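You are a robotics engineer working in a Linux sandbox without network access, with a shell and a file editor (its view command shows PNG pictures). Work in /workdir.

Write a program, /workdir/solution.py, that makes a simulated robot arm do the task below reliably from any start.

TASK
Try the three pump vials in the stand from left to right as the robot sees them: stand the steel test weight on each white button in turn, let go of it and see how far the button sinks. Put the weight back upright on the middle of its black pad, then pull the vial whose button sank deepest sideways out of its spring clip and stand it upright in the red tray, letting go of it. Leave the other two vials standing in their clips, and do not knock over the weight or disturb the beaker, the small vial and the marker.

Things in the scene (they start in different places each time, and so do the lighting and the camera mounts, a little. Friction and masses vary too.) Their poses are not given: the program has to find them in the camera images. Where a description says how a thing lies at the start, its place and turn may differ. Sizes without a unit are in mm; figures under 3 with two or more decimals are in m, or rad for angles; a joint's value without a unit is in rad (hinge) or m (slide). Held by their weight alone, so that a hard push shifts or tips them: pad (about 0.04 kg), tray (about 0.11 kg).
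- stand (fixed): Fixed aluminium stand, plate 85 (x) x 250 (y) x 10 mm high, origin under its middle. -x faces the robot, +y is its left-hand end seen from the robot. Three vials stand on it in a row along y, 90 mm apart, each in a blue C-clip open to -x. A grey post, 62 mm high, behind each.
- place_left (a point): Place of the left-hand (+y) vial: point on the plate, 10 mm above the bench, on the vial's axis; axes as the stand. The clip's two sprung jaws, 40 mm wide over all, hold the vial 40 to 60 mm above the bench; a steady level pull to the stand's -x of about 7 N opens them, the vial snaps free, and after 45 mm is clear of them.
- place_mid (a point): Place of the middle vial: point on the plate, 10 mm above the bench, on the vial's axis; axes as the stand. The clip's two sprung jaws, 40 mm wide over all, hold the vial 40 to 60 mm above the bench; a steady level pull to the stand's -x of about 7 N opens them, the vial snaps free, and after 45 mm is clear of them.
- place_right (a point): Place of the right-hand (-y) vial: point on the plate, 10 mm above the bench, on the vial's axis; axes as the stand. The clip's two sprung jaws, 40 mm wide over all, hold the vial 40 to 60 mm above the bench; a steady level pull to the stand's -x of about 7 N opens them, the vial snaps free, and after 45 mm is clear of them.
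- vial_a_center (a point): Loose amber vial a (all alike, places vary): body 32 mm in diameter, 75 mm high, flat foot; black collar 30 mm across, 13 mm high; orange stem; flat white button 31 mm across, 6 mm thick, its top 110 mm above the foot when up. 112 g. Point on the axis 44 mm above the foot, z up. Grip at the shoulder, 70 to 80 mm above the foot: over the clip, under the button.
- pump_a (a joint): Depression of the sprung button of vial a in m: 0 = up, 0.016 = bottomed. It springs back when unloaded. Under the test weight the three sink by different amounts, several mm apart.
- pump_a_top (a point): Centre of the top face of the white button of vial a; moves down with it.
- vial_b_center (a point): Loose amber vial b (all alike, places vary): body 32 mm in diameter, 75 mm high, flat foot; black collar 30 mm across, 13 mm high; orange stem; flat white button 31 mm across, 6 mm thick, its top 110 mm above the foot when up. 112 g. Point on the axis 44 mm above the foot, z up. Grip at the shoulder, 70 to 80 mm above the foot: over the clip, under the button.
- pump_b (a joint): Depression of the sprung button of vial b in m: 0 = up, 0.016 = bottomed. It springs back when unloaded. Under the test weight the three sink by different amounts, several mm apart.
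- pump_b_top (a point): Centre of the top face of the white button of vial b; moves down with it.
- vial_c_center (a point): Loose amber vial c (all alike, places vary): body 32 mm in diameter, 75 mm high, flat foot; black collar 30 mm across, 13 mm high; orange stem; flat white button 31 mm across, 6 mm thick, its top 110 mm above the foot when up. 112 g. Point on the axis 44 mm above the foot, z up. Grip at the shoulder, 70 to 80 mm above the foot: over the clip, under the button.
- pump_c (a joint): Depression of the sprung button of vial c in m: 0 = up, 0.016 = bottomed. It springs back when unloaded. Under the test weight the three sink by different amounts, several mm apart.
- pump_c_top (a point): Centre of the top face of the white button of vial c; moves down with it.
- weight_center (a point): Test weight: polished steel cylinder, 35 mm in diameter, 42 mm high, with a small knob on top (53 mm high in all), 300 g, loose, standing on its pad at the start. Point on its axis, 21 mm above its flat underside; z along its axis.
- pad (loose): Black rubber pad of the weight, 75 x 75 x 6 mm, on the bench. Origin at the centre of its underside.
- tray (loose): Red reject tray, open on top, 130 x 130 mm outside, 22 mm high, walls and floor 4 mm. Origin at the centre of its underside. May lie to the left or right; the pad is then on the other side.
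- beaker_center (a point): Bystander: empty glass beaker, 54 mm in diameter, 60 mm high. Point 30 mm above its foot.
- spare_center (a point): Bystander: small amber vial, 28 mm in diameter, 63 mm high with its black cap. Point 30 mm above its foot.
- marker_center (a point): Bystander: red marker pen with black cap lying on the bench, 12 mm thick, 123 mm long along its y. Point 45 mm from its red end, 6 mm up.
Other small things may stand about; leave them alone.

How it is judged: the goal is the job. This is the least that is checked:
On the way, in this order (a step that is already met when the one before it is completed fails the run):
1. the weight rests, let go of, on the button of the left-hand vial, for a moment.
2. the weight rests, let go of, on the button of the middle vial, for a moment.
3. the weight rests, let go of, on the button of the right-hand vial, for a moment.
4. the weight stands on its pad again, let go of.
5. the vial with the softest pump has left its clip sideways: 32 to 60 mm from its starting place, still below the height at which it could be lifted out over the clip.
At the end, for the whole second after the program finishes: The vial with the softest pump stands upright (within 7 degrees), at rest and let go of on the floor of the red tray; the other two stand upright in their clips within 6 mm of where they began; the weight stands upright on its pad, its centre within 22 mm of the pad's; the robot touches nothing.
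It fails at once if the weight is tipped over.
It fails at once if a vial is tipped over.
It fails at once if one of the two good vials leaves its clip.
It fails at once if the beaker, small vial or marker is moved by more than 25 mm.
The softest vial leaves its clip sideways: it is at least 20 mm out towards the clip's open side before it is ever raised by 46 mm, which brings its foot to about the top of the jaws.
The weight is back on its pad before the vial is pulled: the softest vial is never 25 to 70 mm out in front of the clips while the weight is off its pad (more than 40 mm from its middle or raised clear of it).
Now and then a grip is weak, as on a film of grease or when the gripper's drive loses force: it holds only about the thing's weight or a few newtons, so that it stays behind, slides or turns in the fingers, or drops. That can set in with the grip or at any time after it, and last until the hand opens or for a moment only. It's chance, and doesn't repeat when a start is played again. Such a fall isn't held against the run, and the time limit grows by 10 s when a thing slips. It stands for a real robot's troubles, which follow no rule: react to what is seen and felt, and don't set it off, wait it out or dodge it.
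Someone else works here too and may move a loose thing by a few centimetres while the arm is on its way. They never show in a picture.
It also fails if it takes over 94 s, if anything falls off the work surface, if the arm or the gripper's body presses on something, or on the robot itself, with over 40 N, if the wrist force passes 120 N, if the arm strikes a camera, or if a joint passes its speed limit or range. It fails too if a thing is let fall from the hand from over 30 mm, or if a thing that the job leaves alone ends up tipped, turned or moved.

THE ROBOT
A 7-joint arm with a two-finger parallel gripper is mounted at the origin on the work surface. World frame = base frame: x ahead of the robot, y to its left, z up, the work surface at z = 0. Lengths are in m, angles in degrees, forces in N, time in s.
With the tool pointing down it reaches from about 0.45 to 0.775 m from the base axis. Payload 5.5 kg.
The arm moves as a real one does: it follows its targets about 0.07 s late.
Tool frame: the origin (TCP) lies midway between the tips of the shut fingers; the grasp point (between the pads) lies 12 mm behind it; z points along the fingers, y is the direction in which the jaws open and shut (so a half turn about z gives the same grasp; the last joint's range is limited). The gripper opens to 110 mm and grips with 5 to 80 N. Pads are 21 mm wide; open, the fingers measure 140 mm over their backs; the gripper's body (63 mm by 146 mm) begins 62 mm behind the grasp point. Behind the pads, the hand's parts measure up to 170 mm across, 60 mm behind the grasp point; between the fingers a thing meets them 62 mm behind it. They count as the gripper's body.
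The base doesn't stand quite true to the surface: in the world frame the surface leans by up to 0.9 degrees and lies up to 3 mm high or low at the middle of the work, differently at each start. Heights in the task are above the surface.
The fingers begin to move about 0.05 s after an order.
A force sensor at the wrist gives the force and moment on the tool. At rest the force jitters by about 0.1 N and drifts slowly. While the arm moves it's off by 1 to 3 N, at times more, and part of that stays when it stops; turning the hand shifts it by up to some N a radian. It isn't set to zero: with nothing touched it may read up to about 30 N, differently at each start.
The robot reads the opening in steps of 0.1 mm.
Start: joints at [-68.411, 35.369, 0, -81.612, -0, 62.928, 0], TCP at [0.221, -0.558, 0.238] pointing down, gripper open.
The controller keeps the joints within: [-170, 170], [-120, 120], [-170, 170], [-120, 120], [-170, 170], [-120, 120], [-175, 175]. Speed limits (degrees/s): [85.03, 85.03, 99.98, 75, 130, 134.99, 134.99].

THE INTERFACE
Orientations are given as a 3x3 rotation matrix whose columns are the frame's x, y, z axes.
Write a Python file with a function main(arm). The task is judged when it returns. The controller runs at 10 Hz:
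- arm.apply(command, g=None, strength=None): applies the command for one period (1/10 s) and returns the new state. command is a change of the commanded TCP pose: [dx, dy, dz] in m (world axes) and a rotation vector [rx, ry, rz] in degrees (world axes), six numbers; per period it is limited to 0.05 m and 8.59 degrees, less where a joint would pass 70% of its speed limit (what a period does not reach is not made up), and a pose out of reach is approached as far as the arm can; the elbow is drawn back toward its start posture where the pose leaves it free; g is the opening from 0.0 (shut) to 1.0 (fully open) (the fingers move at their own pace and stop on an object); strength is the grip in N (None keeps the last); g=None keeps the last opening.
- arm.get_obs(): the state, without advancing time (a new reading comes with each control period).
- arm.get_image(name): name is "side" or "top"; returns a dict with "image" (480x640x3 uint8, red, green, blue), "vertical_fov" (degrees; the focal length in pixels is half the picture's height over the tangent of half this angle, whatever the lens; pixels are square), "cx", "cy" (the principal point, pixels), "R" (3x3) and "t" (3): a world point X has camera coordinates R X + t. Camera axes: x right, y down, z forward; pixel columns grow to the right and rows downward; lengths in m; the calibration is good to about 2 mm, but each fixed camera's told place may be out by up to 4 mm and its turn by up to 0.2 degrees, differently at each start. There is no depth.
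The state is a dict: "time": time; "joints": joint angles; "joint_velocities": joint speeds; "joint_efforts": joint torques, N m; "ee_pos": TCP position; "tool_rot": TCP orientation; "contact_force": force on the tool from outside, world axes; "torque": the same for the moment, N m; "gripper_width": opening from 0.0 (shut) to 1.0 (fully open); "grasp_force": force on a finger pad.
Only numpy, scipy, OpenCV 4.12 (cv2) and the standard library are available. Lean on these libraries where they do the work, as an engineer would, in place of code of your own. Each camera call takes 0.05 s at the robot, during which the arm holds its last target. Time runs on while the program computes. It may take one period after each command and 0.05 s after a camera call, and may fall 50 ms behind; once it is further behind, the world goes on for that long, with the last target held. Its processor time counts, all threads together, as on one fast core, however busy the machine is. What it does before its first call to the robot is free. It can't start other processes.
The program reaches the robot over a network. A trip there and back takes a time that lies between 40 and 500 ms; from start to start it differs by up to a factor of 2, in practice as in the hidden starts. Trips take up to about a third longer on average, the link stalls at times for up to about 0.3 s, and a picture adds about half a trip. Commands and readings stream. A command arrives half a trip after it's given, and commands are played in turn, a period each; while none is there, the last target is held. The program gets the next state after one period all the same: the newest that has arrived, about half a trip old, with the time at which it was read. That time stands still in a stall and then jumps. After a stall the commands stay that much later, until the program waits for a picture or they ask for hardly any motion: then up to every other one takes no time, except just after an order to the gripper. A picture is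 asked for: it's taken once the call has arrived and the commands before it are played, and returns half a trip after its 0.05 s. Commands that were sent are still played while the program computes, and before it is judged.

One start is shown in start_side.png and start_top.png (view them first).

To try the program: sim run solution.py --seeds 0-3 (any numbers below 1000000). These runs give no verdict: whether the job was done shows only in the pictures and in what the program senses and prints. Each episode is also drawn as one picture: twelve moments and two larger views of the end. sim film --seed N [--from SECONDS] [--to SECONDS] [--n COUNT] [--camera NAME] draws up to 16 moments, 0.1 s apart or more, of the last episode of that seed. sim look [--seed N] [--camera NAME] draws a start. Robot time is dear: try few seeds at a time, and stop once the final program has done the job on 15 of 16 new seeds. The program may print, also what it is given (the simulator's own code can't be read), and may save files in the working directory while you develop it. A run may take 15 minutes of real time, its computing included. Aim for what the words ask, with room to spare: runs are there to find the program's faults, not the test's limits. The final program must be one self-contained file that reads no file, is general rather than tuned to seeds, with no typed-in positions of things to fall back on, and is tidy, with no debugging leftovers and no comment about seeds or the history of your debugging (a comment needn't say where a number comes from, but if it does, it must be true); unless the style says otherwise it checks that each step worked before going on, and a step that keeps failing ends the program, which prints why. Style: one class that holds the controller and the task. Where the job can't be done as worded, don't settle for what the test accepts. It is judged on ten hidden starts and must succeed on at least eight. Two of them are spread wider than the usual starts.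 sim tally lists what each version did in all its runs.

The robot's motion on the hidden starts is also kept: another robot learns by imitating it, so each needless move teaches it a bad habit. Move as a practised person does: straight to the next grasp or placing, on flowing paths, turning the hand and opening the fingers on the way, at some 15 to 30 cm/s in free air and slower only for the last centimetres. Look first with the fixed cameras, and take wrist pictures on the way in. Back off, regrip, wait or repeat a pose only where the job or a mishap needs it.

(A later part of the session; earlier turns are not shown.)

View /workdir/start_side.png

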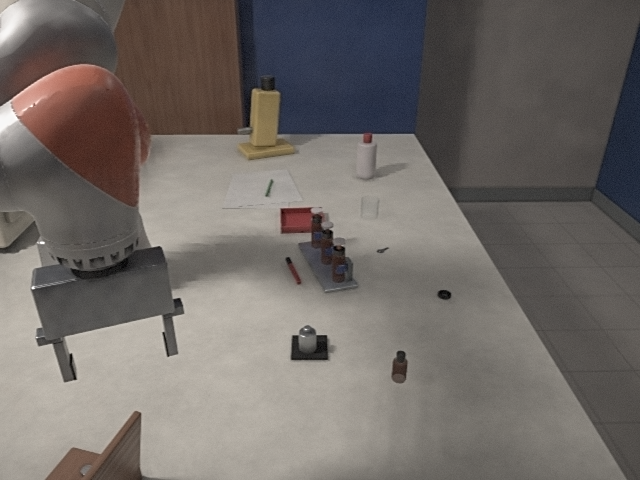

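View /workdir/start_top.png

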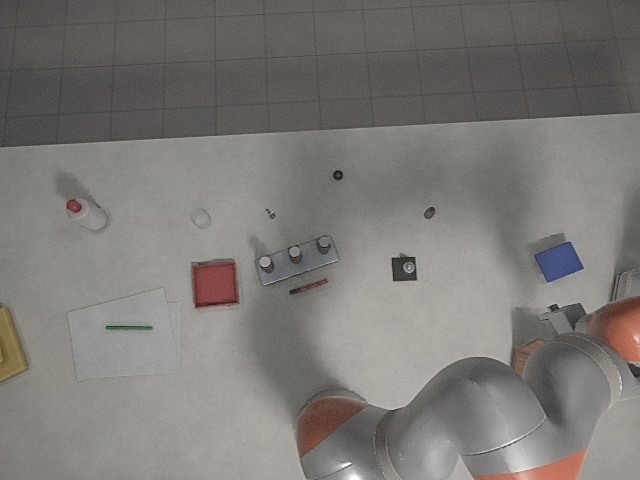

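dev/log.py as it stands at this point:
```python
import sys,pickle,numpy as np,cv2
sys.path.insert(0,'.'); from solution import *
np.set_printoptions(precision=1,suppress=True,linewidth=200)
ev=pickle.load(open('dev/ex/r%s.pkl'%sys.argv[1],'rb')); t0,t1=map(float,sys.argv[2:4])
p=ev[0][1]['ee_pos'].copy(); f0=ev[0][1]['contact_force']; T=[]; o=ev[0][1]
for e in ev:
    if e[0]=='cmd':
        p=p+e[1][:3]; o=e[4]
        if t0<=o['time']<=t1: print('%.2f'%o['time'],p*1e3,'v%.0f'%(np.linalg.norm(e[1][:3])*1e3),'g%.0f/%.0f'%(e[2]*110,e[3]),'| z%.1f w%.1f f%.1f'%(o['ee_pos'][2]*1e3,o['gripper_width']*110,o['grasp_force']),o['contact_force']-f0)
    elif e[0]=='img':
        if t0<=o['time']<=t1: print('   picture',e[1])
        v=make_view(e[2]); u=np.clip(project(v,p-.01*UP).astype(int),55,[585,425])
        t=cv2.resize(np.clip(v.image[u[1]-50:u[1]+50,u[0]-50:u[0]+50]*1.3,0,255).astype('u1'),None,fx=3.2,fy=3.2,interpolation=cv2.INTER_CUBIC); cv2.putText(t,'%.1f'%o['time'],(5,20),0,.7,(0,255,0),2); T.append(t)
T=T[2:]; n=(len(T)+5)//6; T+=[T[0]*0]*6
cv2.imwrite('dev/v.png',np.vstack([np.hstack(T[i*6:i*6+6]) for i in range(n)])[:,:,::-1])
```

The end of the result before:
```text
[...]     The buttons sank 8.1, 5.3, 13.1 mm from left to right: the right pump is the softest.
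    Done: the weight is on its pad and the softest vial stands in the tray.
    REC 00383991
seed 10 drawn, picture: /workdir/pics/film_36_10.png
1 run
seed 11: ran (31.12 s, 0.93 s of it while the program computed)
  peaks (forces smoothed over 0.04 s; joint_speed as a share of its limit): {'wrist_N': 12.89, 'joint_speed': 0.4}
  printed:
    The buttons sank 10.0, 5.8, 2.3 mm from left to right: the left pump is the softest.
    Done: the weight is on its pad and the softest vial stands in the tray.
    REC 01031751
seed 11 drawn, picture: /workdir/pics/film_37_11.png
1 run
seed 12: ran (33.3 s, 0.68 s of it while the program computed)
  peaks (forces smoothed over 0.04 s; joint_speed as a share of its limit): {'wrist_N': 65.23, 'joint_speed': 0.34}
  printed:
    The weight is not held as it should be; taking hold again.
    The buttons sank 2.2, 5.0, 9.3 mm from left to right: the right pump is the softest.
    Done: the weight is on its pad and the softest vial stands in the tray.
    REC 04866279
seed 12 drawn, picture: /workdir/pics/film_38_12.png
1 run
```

```bash
cd /workdir; python3 dev/log.py f10 5.5 21 | cut -c1-80; echo; python3 dev/log.py f11 21 27 | cut -c1-80; echo; python3 dev/log.py f12 25 33| cut -c1-80
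```

View /workdir/pics/film_38_12.png

```text
6.15 [339.9 332.8  84. ] v4 g60/25 | z87.8 w60.0 f0.0 [-0.1 -0.1  0.1]
6.26 [339.7 332.6  72.2] v12 g60/25 | z87.1 w60.0 f0.0 [ 0.3 -0.2  0.7]
6.33 [339.7 332.6  53.4] v19 g60/25 | z84.1 w60.0 f0.0 [0.2 0.5 2. ]
6.46 [339.7 332.6  38.5] v15 g60/25 | z69.5 w60.0 f0.0 [-0.6 -0.5  3.6]
6.55 [339.7 332.6  31. ] v8 g60/25 | z53.3 w60.0 f0.0 [-1.2  0.1 -2.1]
6.65 [339.7 332.6  25.1] v6 g60/25 | z39.4 w60.0 f0.0 [-0.1 -0.  -3. ]
6.76 [339.7 332.6  21.4] v4 g60/25 | z31.2 w60.0 f0.0 [-0.5 -0.2 -0.3]
6.86 [339.7 332.6  21.4] v0 g0/25 | z25.5 w60.0 f0.0 [-0.   0.1  0.1]
6.94 [339.7 332.6  21.4] v0 g0/25 | z22.3 w60.0 f0.0 [-0.  -0.2 -0.8]
7.05 [339.7 332.6  21.4] v0 g0/25 | z21.4 w34.5 f17.0 [-4.5  0.1  1.3]
7.15 [339.7 332.6  21.4] v0 g0/25 | z21.4 w34.4 f25.0 [-0.1 -0.1 -1.1]
7.26 [339.7 332.6  25.2] v4 g38/25 | z21.4 w34.4 f25.0 [-0.2 -0.3 -1.2]
7.36 [339.7 332.6  36.6] v11 g38/25 | z21.7 w34.9 f0.2 [-0.1 -0.3 -2.1]
7.44 [339.7 332.6  55.5] v19 g38/25 | z24.6 w37.5 f0.0 [-0.2  0.4 -3.3]
7.55 [339.7 332.6  74.8] v19 g0/25 | z35.5 w38.0 f0.0 [-0.6 -0.2 -2.5]
7.65 [343.3 331.5  88.2] v14 g0/25 | z53.0 w38.0 f0.0 [ 1.1 -0.6 -0.4]
7.76 [357.8 326.7 101.5] v20 g0/25 | z73.3 w10.8 f0.0 [-1.7 -0.3  3. ]
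7.85 [365.  324.3 101.5] v8 g0/40 | z86.5 w1.6 f0.0 [-3.7  1.   0.4]
7.96 [365.  324.3 101.5] v0 g0/40 | z99.6 w0.4 f0.0 [ 1.6 -2.1  4.6]
8.04 [365.  324.3 101.5] v0 g0/40 | z101.6 w0.4 f0.0 [ 2.5 -1.6  0. ]
8.16 [365.  324.3 101.5] v0 g0/40 | z101.5 w0.4 f0.0 [-0.2  0.5 -0. ]
8.26 [365.  324.3 101.5] v0 g60/40 | z101.5 w0.4 f0.0 [-0.1  0.3  0.1]
8.33 [365.  324.3 101.5] v0 g60/40 | z101.5 w0.4 f0.0 [-0.2  0.3  0. ]
8.45 [365.  324.3 101.5] v0 g60/40 | z101.5 w26.3 f0.0 [-0.1  0.2 -0. ]
8.56 [365.  324.3 101.5] v0 g60/40 | z101.5 w55.7 f0.0 [-0.1  0.2 -0. ]
8.64 [365.  324.3 101.5] v0 g60/40 | z101.5 w59.2 f0.0 [-0.1  0.3  0.2]
   picture side
9.01 [361.6 325.5 101. ] v4 g60/40 | z101.5 w60.0 f0.0 [-0.1  0.3  0.1]
9.12 [351.7 328.9  97.8] v11 g60/40 | z101.4 w60.0 f0.0 [ 1.1 -0.3  0.2]
9.21 [341.5 332.   87.5] v15 g60/40 | z100.6 w60.0 f0.0 [ 1.9 -0.3  0.4]
9.31 [339.7 332.6  71. ] v17 g60/40 | z97.2 w60.0 f0.0 [ 0.3 -0.3  1.2]
9.41 [339.7 332.6  50.8] v20 g60/40 | z87.4 w60.0 f0.0 [-3.9  0.1  2.4]
9.52 [339.7 332.6  37.4] v13 g60/40 | z70.0 w60.0 f0.0 [-1.7  0.1  1.8]
9.60 [339.7 332.6  30.5] v7 g60/40 | z53.9 w60.0 f0.0 [-0.3  0.3 -1.9]
9.71 [339.7 332.6  24.8] v6 g60/40 | z38.6 w60.0 f0.0 [-0.5 -0.2 -2.3]
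9.82 [339.7 332.6  21.4] v3 g60/40 | z30.7 w60.0 f0.0 [-1.1 -0.1 -0. ]
9.91 [339.7 332.6  21.4] v0 g0/25 | z25.7 w60.0 f0.0 [ 0.4 -0.1 -0.8]
10.00 [339.7 332.6  21.4] v0 g0/25 | z22.2 w60.0 f0.0 [-0.8  0.3 -1.7]
10.12 [339.7 332.6  21.4] v0 g0/25 | z21.4 w34.4 f25.0 [-0.1  0.   0.7]
10.21 [339.7 332.6  25.2] v4 g0/25 | z21.4 w34.4 f25.0 [-0.2 -0.1 -0.6]
10.32 [339.7 332.6  36.6] v11 g0/25 | z21.7 w34.4 f25.0 [-0.4 -0.1 -4.1]
10.41 [339.7 332.6  55.5] v19 g0/25 | z25.1 w34.4 f25.0 [ 1.2 -0.2 -6.5]
10.51 [339.7 332.6  74.8] v19 g0/25 | z35.4 w34.4 f25.0 [ 0.4 -2.  -6.7]
10.62 [343.3 331.5  88.2] v14 g0/25 | z54.5 w34.4 f25.0 [ 0.1 -0.8 -4.1]
10.70 [357.8 326.7 101.5] v20 g0/25 | z70.4 w34.4 f25.0 [-2.5  0.7 -1.4]
10.82 [379.7 318.4 114. ] v27 g0/25 | z87.5 w34.4 f25.0 [-5.2  0.4 -2.2]
10.92 [402.8 308.3 124.3] v27 g0/25 | z100.7 w34.4 f25.0 [-3.3  2.8 -3.2]
11.01 [425.8 296.7 133. ] v27 g0/25 | z112.1 w34.4 f25.0 [-0.2  2.3 -4. ]
11.12 [448.5 283.6 140.7] v27 g0/25 | z123.6 w34.4 f25.0 [ 0.1  0.3 -1.3]
11.21 [470.6 269.3 147.5] v27 g0/25 | z131.7 w34.4 f25.0 [-0.1  1.  -3.1]
11.31 [492.2 253.7 153.6] v27 g0/25 | z139.5 w34.4 f25.0 [ 0.3 -1.  -2.2]
11.41 [512.9 236.9 159.1] v27 g0/25 | z146.5 w34.4 f25.0 [-0.5  1.1 -2.1]
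11.52 [532.9 219.1 164. ] v27 g0/25 | z153.0 w34.4 f25.0 [-1.   0.8 -3.5]
11.61 [552.1 200.2 168.3] v27 g0/25 | z157.8 w34.4 f25.0 [ 1.4 -0.  -1.5]
11.72 [570.4 180.3 172.1] v27 g0/25 | z163.2 w34.4 f25.0 [-1.4  0.8 -2.5]
11.82 [587.7 159.5 175.2] v27 g0/25 | z167.6 w34.4 f25.0 [ 0.7  1.4 -3.7]
11.92 [604.1 137.9 177.7] v27 g0/25 | z171.4 w34.4 f25.0 [-0.2 -0.9 -2.9]
12.02 [619.5 115.4 179.5] v27 g0/25 | z174.7 w34.4 f25.0 [ 0.4  0.5 -4. ]
12.11 [633.8  92.3 180.2] v27 g0/25 | z177.1 w34.4 f25.0 [ 0.6  1.  -2.6]
12.21 [647.1  68.5 179.3] v27 g0/25 | z178.9 w34.4 f25.0 [ 2.2 -1.7 -2.3]
12.32 [658.1  46.7 176. ] v25 g0/25 | z179.9 w34.4 f25.0 [ 0.7 -1.6 -3.2]
12.41 [664.8  32.4 169.6] v17 g0/25 | z179.4 w34.4 f25.0 [-0.1 -0.1 -1. ]
12.51 [666.7  28.3 160. ] v11 g0/25 | z176.6 w34.4 f25.0 [ 0.2 -4.4 -1.6]
12.61 [666.7  28.3 146.6] v13 g0/25 | z170.9 w34.4 f25.0 [ 0.8 -3.5 -1.4]
12.71 [666.7  28.3 139.2] v7 g0/25 | z161.8 w34.4 f25.0 [ 1.2 -1.7 -1.1]
12.81 [666.7  28.3 133.4] v6 g0/25 | z149.6 w34.4 f25.0 [ 1.4 -0.  -4.9]
12.90 [666.7  28.3 129.8] v4 g0/25 | z141.2 w34.4 f25.0 [ 1.1  0.7 -3.2]
12.96 [666.7  28.3 129.8] v0 g0/25 | z137.3 w34.4 f25.0 [ 0.6  0.  -2.2]
13.12 [666.7  28.3 129.8] v0 g0/25 | z130.2 w34.4 f25.0 [-0.1  0.1 -3.7]
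13.21 [666.7  28.3 129.8] v0 g60/25 | z129.6 w34.4 f25.0 [-0.1  0.2 -2.1]
13.32 [666.7  28.3 129.8] v0 g60/25 | z129.7 w34.4 f25.0 [ 0.1  0.  -2. ]
13.41 [666.7  28.3 129.8] v0 g60/25 | z129.8 w53.0 f0.0 [0.2 0.1 0.3]
13.51 [666.7  28.3 129.8] v0 g60/25 | z129.8 w59.1 f0.0 [0.1 0.1 0.1]
13.59 [666.7  28.3 129.8] v0 g60/25 | z129.8 w59.9 f0.0 [0.1 0.1 0.1]
   picture side
14.00 [666.7  28.3 129.8] v0 g60/25 | z129.8 w60.0 f0.0 [0.2 0.2 0.1]
   picture side
14.32 [666.7  28.3 126.7] v3 g60/25 | z129.8 w60.0 f0.0 [0.1 0.1 0.2]
14.43 [666.7  28.3 123.7] v3 g60/25 | z129.5 w60.0 f0.0 [-0.2  0.1  0.9]
14.52 [666.7  28.3 123.7] v0 g0/25 | z127.2 w60.0 f0.0 [-0.1 -0.1  0.2]
14.63 [666.7  28.3 123.7] v0 g0/25 | z124.0 w58.4 f0.0 [ 0.2  0.5 -1.4]
14.72 [666.7  28.3 123.7] v0 g0/25 | z123.6 w34.4 f25.0 [ 0.6  0.3 -0. ]
14.82 [666.7  28.3 127.5] v4 g38/25 | z123.7 w34.4 f25.0 [-0.4  0.2 -0.1]
14.93 [666.7  28.3 138.8] v11 g38/25 | z124.0 w35.0 f0.1 [-0.4  0.4 -1.9]
15.02 [666.7  28.3 155.1] v16 g38/25 | z126.8 w37.5 f0.0 [-0.   0.  -3.4]
15.13 [665.5  24.7 166.6] v12 g38/25 | z138.6 w38.0 f0.0 [ 1.3 -0.3 -2.6]
15.23 [660.5   9.8 175.6] v18 g0/25 | z153.8 w38.0 f0.0 [-0.6  2.   0.8]
15.33 [651.9 -13.6 180. ] v25 g0/25 | z165.9 w37.4 f0.0 [0.3 4.3 0.5]
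15.42 [642.3 -36.8 178.3] v25 g0/25 | z173.6 w15.3 f0.0 [2.3 4.7 3.5]
15.53 [637.4 -48.3 178.3] v13 g0/40 | z179.2 w1.6 f0.0 [0.8 0.8 1.2]
15.63 [637.4 -48.3 178.3] v0 g0/40 | z178.6 w0.4 f0.0 [-1.9 -5.4 -0.1]
15.73 [637.4 -48.3 178.3] v0 g0/40 | z178.4 w0.4 f0.0 [-2.6 -4.1  0.6]
15.82 [637.4 -48.3 178.3] v0 g60/40 | z178.4 w0.4 f0.0 [ 0.4 -0.  -0.2]
15.93 [637.4 -48.3 178.3] v0 g60/40 | z178.3 w0.4 f0.0 [ 0.2 -0.1 -0.2]
16.03 [637.4 -48.3 178.3] v0 g60/40 | z178.3 w29.5 f0.0 [ 0.  -0.  -0.1]
16.12 [637.4 -48.3 178.3] v0 g60/40 | z178.3 w54.8 f0.0 [ 0.1 -0.1 -0.2]
16.23 [637.4 -48.3 178.3] v0 g60/40 | z178.3 w59.5 f0.0 [ 0.1 -0.  -0.1]
   picture side
16.59 [638.8 -45.3 179.3] v3 g60/40 | z178.3 w60.0 f0.0 [ 0.1 -0.1 -0.2]
16.68 [642.8 -36.3 182. ] v10 g60/40 | z178.4 w60.0 f0.0 [-0.6 -0.8  0.1]
16.79 [649.2 -20.8 185.7] v17 g60/40 | z179.4 w60.0 f0.0 [-0.7 -1.6 -0.5]
16.89 [657.3   0.4 188.9] v23 g60/40 | z181.7 w60.0 f0.0 [-0.9 -2.8 -0.1]
16.99 [663.3  17.9 187.9] v19 g60/40 | z185.2 w60.0 f0.0 [-0.1 -2.8 -0.6]
17.09 [666.2  27.2 181.7] v12 g60/40 | z188.3 w60.0 f0.0 [2.2 1.9 1.5]
17.19 [666.6  28.3 170.2] v12 g60/40 | z187.8 w60.0 f0.0 [1.6 3.5 3.3]
17.28 [666.6  28.3 152.9] v17 g60/40 | z183.0 w60.0 f0.0 [-0.3  4.   2.6]
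17.38 [666.6  28.3 139.6] v13 g60/40 | z172.6 w60.0 f0.0 [0.2 0.7 3.9]
17.48 [666.6  28.3 132.7] v7 g60/40 | z158.2 w60.0 f0.0 [ 1.5 -0.3 -0.5]
17.58 [666.6  28.3 127.1] v6 g60/40 | z142.6 w60.0 f0.0 [ 0.7 -0.4 -3.5]
17.69 [666.6  28.3 123.9] v3 g60/40 | z133.6 w60.0 f0.0 [-1.2  0.1 -0.9]
17.79 [666.6  28.3 123.9] v0 g0/25 | z127.9 w60.0 f0.0 [ 0.   0.4 -0.7]
17.89 [666.6  28.3 123.9] v0 g0/25 | z124.5 w60.0 f0.0 [ 0.4 -0.5 -1.4]
17.99 [666.6  28.3 123.9] v0 g0/25 | z123.8 w34.5 f15.1 [ 2.6 -0.4 -1. ]
18.07 [666.6  28.3 123.9] v0 g0/25 | z123.9 w34.4 f25.0 [-0.2 -0.2  0.1]
18.18 [666.6  28.3 127.7] v4 g0/25 | z123.9 w34.4 f25.0 [-0.5 -0.3  0.1]
18.29 [666.6  28.3 139. ] v11 g0/25 | z124.1 w34.6 f11.4 [-0.3 -0.2 -1.6]
18.39 [666.6  28.3 139. ] v0 g0/25 | z127.5 w34.6 f11.3 [-0.1  0.8 -3.9]
18.48 [666.6  28.3 139. ] v0 g0/25 | z136.0 w34.4 f25.0 [-0.9 -0.7  0.7]
18.58 [666.6  28.3 139. ] v0 g0/25 | z139.0 w34.4 f25.0 [-0.3 -0.1 -3. ]
18.69 [666.6  28.3 136.4] v3 g0/25 | z138.9 w34.4 f25.0 [-0.2 -0.1 -3.3]
18.79 [666.6  28.3 131.5] v5 g0/25 | z138.7 w34.4 f25.0 [-0.4 -0.1 -2.4]
18.88 [666.6  28.3 126.6] v5 g0/25 | z136.8 w34.4 f25.0 [ 0.1  0.9 -2.3]
18.98 [666.6  28.3 123.9] v3 g0/25 | z132.4 w34.4 f25.0 [ 0.3 -0.3 -2.4]
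19.09 [666.6  28.3 123.9] v0 g0/25 | z127.3 w34.4 f25.0 [-0.4  0.6 -0.8]
19.19 [666.6  28.3 123.9] v0 g0/25 | z124.4 w34.4 f25.0 [-0.9  0.3 -0.5]
19.29 [666.6  28.3 123.9] v0 g60/25 | z123.9 w34.4 f25.0 [-0.9  0.3  1.3]
19.38 [666.6  28.3 123.9] v0 g60/25 | z123.9 w34.4 f25.0 [-0.7  0.1  1.3]
19.48 [666.6  28.3 123.9] v0 g60/25 | z123.9 w51.7 f0.0 [-0.   0.1  0.2]
19.59 [666.6  28.3 123.9] v0 g60/25 | z123.9 w59.2 f0.0 [-0.1  0.1  0.2]
19.67 [666.6  28.3 123.9] v0 g60/25 | z123.9 w59.9 f0.0 [-0.1  0.   0. ]
   picture side
20.10 [666.   28.3 123.6] v1 g60/25 | z123.9 w60.0 f0.0 [-0.1 -0.1  0. ]
20.20 [666.   28.3 123.6] v0 g0/25 | z123.9 w60.0 f0.0 [ 0.2 -0.1  0.3]
20.30 [666.   28.3 123.6] v0 g0/25 | z123.7 w59.5 f0.0 [-0.2  0.1 -0.1]
20.41 [666.   28.3 123.6] v0 g0/25 | z123.6 w34.4 f25.0 [-0.2  0.1  0.7]
20.48 [666.   28.3 127.4] v4 g0/5 | z123.6 w34.4 f25.0 [0.1 0.1 0.1]
20.60 [666.   28.3 138.7] v11 g0/5 | z123.8 w34.7 f5.0 [-0.1 -0.1 -1.7]
20.71 [666.   28.3 138.7] v0 g0/5 | z127.8 w34.7 f5.0 [ 1.  -0.6 -5.7]
20.81 [666.   28.3 138.7] v0 g0/5 | z137.0 w34.7 f5.0 [ 0.8 -0.8  0.6]
20.88 [666.   28.3 138.7] v0 g0/5 | z138.7 w34.7 f5.0 [ 0.  -0.2 -2.7]
21.00 [666.   28.3 136.1] v3 g0/5 | z138.6 w34.7 f5.0 [ 0.  -0.1 -3.1]

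21.08 [ 615.5 -215.9  133.5] v28 g60/6 | z110.9 w60.0 f0.0 [-0.  -2.1  0.1]
21.19 [ 629.  -192.3  138.2] v28 g60/6 | z119.4 w60.0 f0.0 [ 2.9 -0.8  2.2]
21.28 [ 641.4 -168.2  142.2] v28 g60/6 | z125.4 w60.0 f0.0 [1.5 0.7 0.9]
21.39 [ 652.9 -143.4  145.7] v28 g60/6 | z131.5 w60.0 f0.0 [ 0.3 -1.5 -0.8]
21.49 [ 663.4 -118.1  148.7] v28 g60/6 | z136.4 w60.0 f0.0 [ 1.1 -2.1 -0.7]
21.59 [672.8 -92.4 151.1] v28 g60/6 | z140.7 w60.0 f0.0 [ 0.5 -1.9 -0.2]
21.68 [681.2 -66.3 153. ] v28 g60/6 | z144.1 w60.0 f0.0 [-1.5 -0.1 -0.1]
21.77 [688.5 -39.8 154.4] v28 g60/6 | z147.0 w60.0 f0.0 [-2.2 -1.2 -1.8]
21.90 [694.7 -13.  155. ] v28 g60/6 | z150.4 w60.0 f0.0 [-0.7  2.6 -0.1]
21.99 [699.9  14.  154.8] v28 g60/6 | z152.3 w60.0 f0.0 [-1.8  0.7  0.4]
22.08 [704.   41.2 153.5] v28 g60/6 | z153.8 w60.0 f0.0 [-1.1 -0.  -0.1]
22.19 [706.9  68.2 150.2] v27 g60/6 | z154.8 w60.0 f0.0 [-0.1 -1.3  0.8]
22.29 [708.6  90.2 144.2] v23 g60/6 | z154.9 w60.0 f0.0 [-0.2  0.  -2.3]
22.39 [709.2 102.1 135.4] v15 g60/6 | z154.0 w60.0 f0.0 [-0.4  0.  -0.2]
22.49 [709.2 103.4 122.8] v13 g60/6 | z151.5 w60.0 f0.0 [ 0.9  0.  -1.2]
22.60 [709.2 103.4 103.7] v19 g60/6 | z146.0 w60.0 f0.0 [-0.4  2.5  0.2]
22.69 [709.2 103.4  89.4] v14 g60/6 | z138.8 w60.0 f0.0 [-0.2  0.4 -0.7]
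22.79 [709.2 103.4  82.1] v7 g60/6 | z127.6 w60.0 f0.0 [-0.8  0.1  1.6]
22.90 [709.2 103.4  76.2] v6 g60/6 | z109.5 w60.0 f0.0 [-0.3 -0.9 -1.4]
22.99 [709.2 103.4  72.7] v4 g60/6 | z94.8 w60.0 f0.0 [0.2 1.  0.7]
23.09 [709.2 103.4  72.7] v0 g0/32 | z84.7 w60.0 f0.0 [ 0.3 -0.2  0.1]
23.19 [709.2 103.4  72.7] v0 g0/32 | z78.4 w60.0 f0.0 [-0.5 -0.3 -0.2]
23.29 [709.2 103.4  72.7] v0 g0/32 | z74.0 w60.0 f0.0 [ 0.3  0.2 -0.7]
23.38 [709.2 103.4  72.7] v0 g0/32 | z72.6 w48.5 f0.0 [-0.3  0.5 -0.1]
23.50 [709.2 103.4  72.7] v0 g0/32 | z72.6 w31.1 f32.0 [-0.3  0.4 -0.8]
23.59 [705.7 104.7  72.8] v4 g0/5 | z72.6 w31.1 f32.0 [-0.3  0.4 -0.7]
23.68 [700.1 106.8  73.1] v6 g0/5 | z72.6 w31.1 f32.0 [-0.5  0.4 -0.8]
23.80 [694.5 108.9  73.3] v6 g0/5 | z72.6 w31.6 f5.0 [ 0.6  0.3 -0.6]
23.89 [688.9 110.9  73.6] v6 g0/5 | z72.8 w31.7 f5.0 [ 5.  -1.4  1.5]
23.99 [682.3 113.4  73.9] v7 g0/5 | z73.3 w31.8 f5.1 [ 5.6 -1.7  2.8]
24.09 [669.4 118.2  74.4] v14 g0/5 | z73.3 w31.7 f5.0 [-0.5  1.  -1.1]
24.19 [658.4 122.3  76.7] v12 g0/5 | z73.4 w31.7 f5.0 [ 0.6  0.5 -1.2]
24.30 [651.4 124.9  90.1] v15 g0/5 | z73.7 w31.7 f5.0 [ 1.  -0.9 -1.4]
24.39 [648.6 125.9 111.1] v21 g0/5 | z74.1 w31.7 f5.0 [-0.3  1.  -2.8]
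24.48 [648.2 126.1 126. ] v15 g0/5 | z75.6 w31.7 f5.0 [-0.5  1.  -0.8]
24.60 [642.7 132.4 136.2] v13 g0/5 | z86.1 w31.7 f5.0 [-1.   1.1 -3. ]
24.69 [629.6 146.8 144.8] v21 g0/5 | z102.9 w31.7 f5.0 [-3.3 -1.2 -1.2]
24.79 [610.8 165.7 151.6] v28 g0/5 | z120.4 w31.7 f5.0 [-0.5 -1.1  1.8]
24.90 [590.5 184.4 156.4] v28 g0/5 | z133.2 w31.7 f5.0 [ 1.6 -2.4  0.1]
24.98 [569.2 202.1 159.8] v28 g0/5 | z140.1 w31.7 f5.0 [-1.5 -0.5 -0.6]
25.09 [546.9 218.9 162.3] v28 g0/5 | z149.0 w31.7 f5.0 [-0.  -1.  -2.4]
25.19 [523.7 234.5 163.9] v28 g0/5 | z154.6 w31.7 f5.0 [ 0.3 -1.  -0.4]
25.30 [499.8 248.9 164.7] v28 g0/5 | z158.8 w31.7 f5.0 [-1.7 -1.1 -0.8]
25.39 [475.  262.  164.7] v28 g0/5 | z161.3 w31.7 f5.0 [-1.5 -1.8 -1.1]
25.49 [449.6 273.6 163.8] v28 g0/5 | z163.3 w31.7 f5.0 [-2.5 -1.8 -1. ]
25.58 [423.6 283.7 161.6] v28 g0/5 | z164.3 w31.7 f5.0 [-0.5  1.  -0.4]
25.68 [397.4 292.2 157.7] v28 g0/5 | z164.7 w31.7 f5.0 [-0.7  2.9 -1.4]
25.79 [376.4 297.8 152.1] v22 g0/5 | z164.2 w31.7 f5.0 [0.4 1.9 0.8]
25.88 [363.6 300.6 146. ] v14 g0/5 | z162.6 w31.7 f5.0 [-1.6  1.2 -0. ]
25.99 [358.2 301.7 141.3] v7 g0/5 | z159.1 w31.7 f5.0 [-2.6 -0.4 -0.8]
26.09 [355.4 302.3 136.1] v6 g0/5 | z154.2 w31.7 f5.0 [-2.3  1.7 -0.9]
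26.19 [355.  302.3 132.4] v4 g0/5 | z148.3 w31.7 f5.0 [-1.   0.1 -1.4]
   picture side
26.68 [355.  302.3 128.9] v3 g0/5 | z132.3 w31.7 f5.0 [-0.4 -0.  -0.9]
26.78 [355.  302.3 123.2] v6 g0/5 | z131.7 w31.7 f5.0 [-0.1  0.2 -0.2]
26.88 [355.  302.3 117.4] v6 g0/5 | z128.5 w31.7 f5.0 [-0.5  0.9 -0.1]
26.98 [355.  302.3 111.7] v6 g0/5 | z123.2 w31.7 f5.0 [-0.3  0.2 -0.9]

25.04 [ 605.1 -147.6  143.4] v28 g60/6 | z133.7 w60.0 f0.0 [-0.9 -0.2 -0.8]
25.12 [ 615.9 -122.5  146.6] v28 g60/6 | z137.4 w60.0 f0.0 [-0.4  0.1  0.2]
25.23 [625.5 -96.8 149. ] v28 g60/6 | z142.3 w60.0 f0.0 [-1.1  1.8 -0.5]
25.33 [634.1 -70.7 150.5] v28 g60/6 | z145.7 w60.0 f0.0 [ 1.2 -1.2  0.5]
25.44 [641.5 -44.3 150.7] v28 g60/6 | z148.5 w60.0 f0.0 [-0.9 -1.9 -0. ]
25.54 [647.7 -17.7 148.8] v27 g60/6 | z150.2 w60.0 f0.0 [-1.5  0.8  3.1]
25.64 [651.8   3.3 144.1] v22 g60/6 | z150.6 w60.0 f0.0 [0.7 0.8 2.6]
25.74 [653.7  14.6 136. ] v14 g60/6 | z149.2 w60.0 f0.0 [-0.3  2.  -0.3]
25.84 [653.9  15.8 123.6] v12 g60/6 | z145.0 w60.0 f0.0 [0.1 3.9 2.3]
25.93 [653.9  15.8 104.7] v19 g60/6 | z138.4 w60.0 f0.0 [0.1 4.1 1.8]
26.03 [653.9  15.8  90.4] v14 g60/6 | z127.3 w60.0 f0.0 [-1.5  0.8  1.6]
26.13 [653.9  15.8  83.2] v7 g60/6 | z110.5 w60.0 f0.0 [ 2.1 -0.3 -0.1]
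26.24 [653.9  15.8  77.3] v6 g60/6 | z93.7 w60.0 f0.0 [-0.4  1.  -1. ]
26.34 [653.9  15.8  73.7] v4 g60/6 | z84.6 w60.0 f0.0 [-1.9  1.  -0.1]
26.44 [653.9  15.8  73.7] v0 g0/32 | z78.5 w60.0 f0.0 [-0.   0.5 -1. ]
26.52 [653.9  15.8  73.7] v0 g0/32 | z75.3 w60.0 f0.0 [0.1 0.5 0. ]
26.63 [653.9  15.8  73.7] v0 g0/32 | z73.6 w40.2 f0.0 [-0.3  0.2  0.5]
26.74 [653.9  15.8  73.7] v0 g0/32 | z73.7 w31.2 f32.0 [ 0.1  0.3 -0.6]
26.84 [650.4  14.7  73.8] v4 g0/32 | z73.7 w31.2 f32.0 [ 0.1  0.1 -0.6]
26.94 [644.8  12.9  74.1] v6 g0/32 | z73.7 w31.2 f32.0 [ 2.3  0.7 -0.6]
27.04 [639.2  11.1  74.3] v6 g0/32 | z73.9 w31.2 f32.0 [ 7.6  1.7 -0.1]
27.14 [633.6   9.3  74.6] v6 g0/32 | z74.2 w31.2 f32.0 [4.1 0.9 0.1]
27.24 [627.2   7.3  74.9] v7 g0/32 | z74.2 w31.2 f32.0 [-1.7 -0.3 -0.7]
27.34 [614.8   3.4  75.4] v13 g0/32 | z74.5 w31.2 f32.0 [ 0.4  0.3 -0.9]
27.44 [603.3  -0.2  77. ] v12 g0/32 | z74.8 w31.2 f32.0 [ 1.8  1.5 -1. ]
27.54 [595.8  -2.6  88.7] v14 g0/32 | z75.2 w31.2 f32.0 [-0.6 -0.1 -1.7]
27.63 [592.4  -3.7 109.2] v21 g36/32 | z76.6 w31.2 f32.0 [-2.3  0.7 -5.5]
27.74 [591.9  -3.8 125.4] v16 g0/32 | z86.3 w31.2 f32.0 [-2.9 -0.2 -4.9]
27.84 [591.1   2.3 136. ] v12 g0/32 | z104.6 w35.3 f0.0 [-2.1  0.1  0.8]
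27.94 [588.6  19.9 145.1] v20 g0/32 | z121.8 w29.4 f32.0 [-1.1 -2.8  1.9]
28.03 [584.1  45.1 152.2] v27 g0/32 | z132.9 w29.4 f32.0 [-0.8 -2.9 -0.7]
28.14 [578.   71.4 157.1] v28 g0/32 | z143.1 w29.4 f32.0 [ 0.8 -2.3  0.1]
28.23 [570.7  97.7 160.6] v28 g0/32 | z150.0 w29.4 f32.0 [ 1.1 -1.7 -0.9]
28.34 [562.1 123.7 163.1] v28 g0/32 | z156.0 w29.4 f32.0 [-0.1 -0.5  2.4]
28.43 [552.3 149.3 164.9] v28 g0/32 | z159.6 w29.4 f32.0 [0.7 0.  1.3]
28.53 [541.2 174.5 165.9] v28 g0/32 | z162.4 w29.4 f32.0 [-1.5 -0.7 -0.5]
28.64 [528.9 199.1 166.2] v28 g0/32 | z164.5 w29.4 f32.0 [-0.3  1.3 -2.3]
28.74 [515.4 223.  165.9] v28 g0/32 | z165.6 w29.4 f32.0 [ 0.7  1.2 -0.8]
28.84 [500.7 246.3 164.8] v28 g0/32 | z166.1 w29.4 f32.0 [-0.2 -0.9  1.4]
28.94 [485.  268.7 162.9] v28 g0/32 | z165.9 w29.4 f32.0 [-1.2 -0.3 -0.2]
29.04 [468.2 290.3 159.8] v28 g0/32 | z165.0 w29.4 f32.0 [-0.3 -0.1  1.3]
29.14 [450.6 310.7 155.1] v27 g0/32 | z163.3 w29.4 f32.0 [-1.4  0.5  0.2]
29.23 [436.1 326.  149. ] v22 g0/32 | z161.0 w29.4 f32.0 [-1.3 -0.1 -0.3]
29.34 [427.1 335.  142.8] v14 g0/32 | z156.0 w29.4 f32.0 [-0.7  2.4 -0.3]
29.44 [423.1 338.8 138.1] v7 g0/32 | z150.3 w29.4 f32.0 [-3.1  1.4  0.2]
29.52 [421.1 340.8 133. ] v6 g0/32 | z145.2 w29.4 f32.0 [-1.3  1.9  0.7]
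29.64 [420.8 341.  129.4] v4 g0/32 | z139.1 w29.4 f32.0 [-1.2  0.6 -1.1]
   picture side
30.02 [420.8 341.  125.7] v4 g0/32 | z129.4 w29.4 f32.0 [-0.1  0.2 -0.9]
30.07 [420.8 341.  115.1] v11 g0/32 | z129.4 w29.4 f32.0 [-0.3  0.1 -0.8]
30.21 [420.8 341.  103.5] v12 g0/32 | z126.6 w29.4 f32.0 [-0.6  0.6 -1.8]
30.32 [420.8 341.   91.9] v12 g0/32 | z121.5 w29.4 f32.0 [-0.   0.  -0.4]
30.42 [420.8 341.   80.2] v12 g0/32 | z110.8 w29.4 f32.0 [-1.  -0.9  0.1]
30.51 [420.8 341.   69.7] v11 g0/32 | z100.2 w29.4 f32.0 [-0.9  0.2  3.5]
30.61 [420.8 341.   69.7] v0 g60/32 | z88.9 w29.5 f32.0 [-3.6 -4.4 49.5]
30.72 [420.8 341.   69.7] v0 g60/32 | z77.6 w29.8 f32.0 [-7.3 -3.9 64.3]
30.81 [420.8 341.   69.7] v0 g60/32 | z70.7 w37.2 f0.0 [-0.1  1.6 -2.2]
30.92 [420.8 341.   69.7] v0 g60/32 | z69.6 w57.3 f0.0 [-0.3  0.1  0.3]
31.02 [420.8 341.   73.5] v4 g60/32 | z69.6 w59.7 f0.0 [-0.3  0.3  0.3]
31.11 [420.8 341.   84.9] v11 g60/32 | z69.7 w60.0 f0.0 [-0.4  0.2  0.4]
31.22 [420.8 341.  103.3] v18 g60/32 | z71.1 w60.0 f0.0 [-0.   0.6 -0.1]
31.31 [420.8 341.  117.7] v14 g60/32 | z77.0 w60.0 f0.0 [ 0.1  0.8 -0.5]
31.42 [420.8 341.  125. ] v7 g60/32 | z91.8 w60.0 f0.0 [-0.6 -0.5  0.8]
31.42 [420.8 341.  130.9] v6 g60/32 | z91.8 w60.0 f0.0 [-0.6 -0.5  0.8]
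31.60 [420.8 341.  134.4] v4 g60/32 | z118.9 w60.0 f0.0 [-0.4 -0.2  2.6]
   picture side
```

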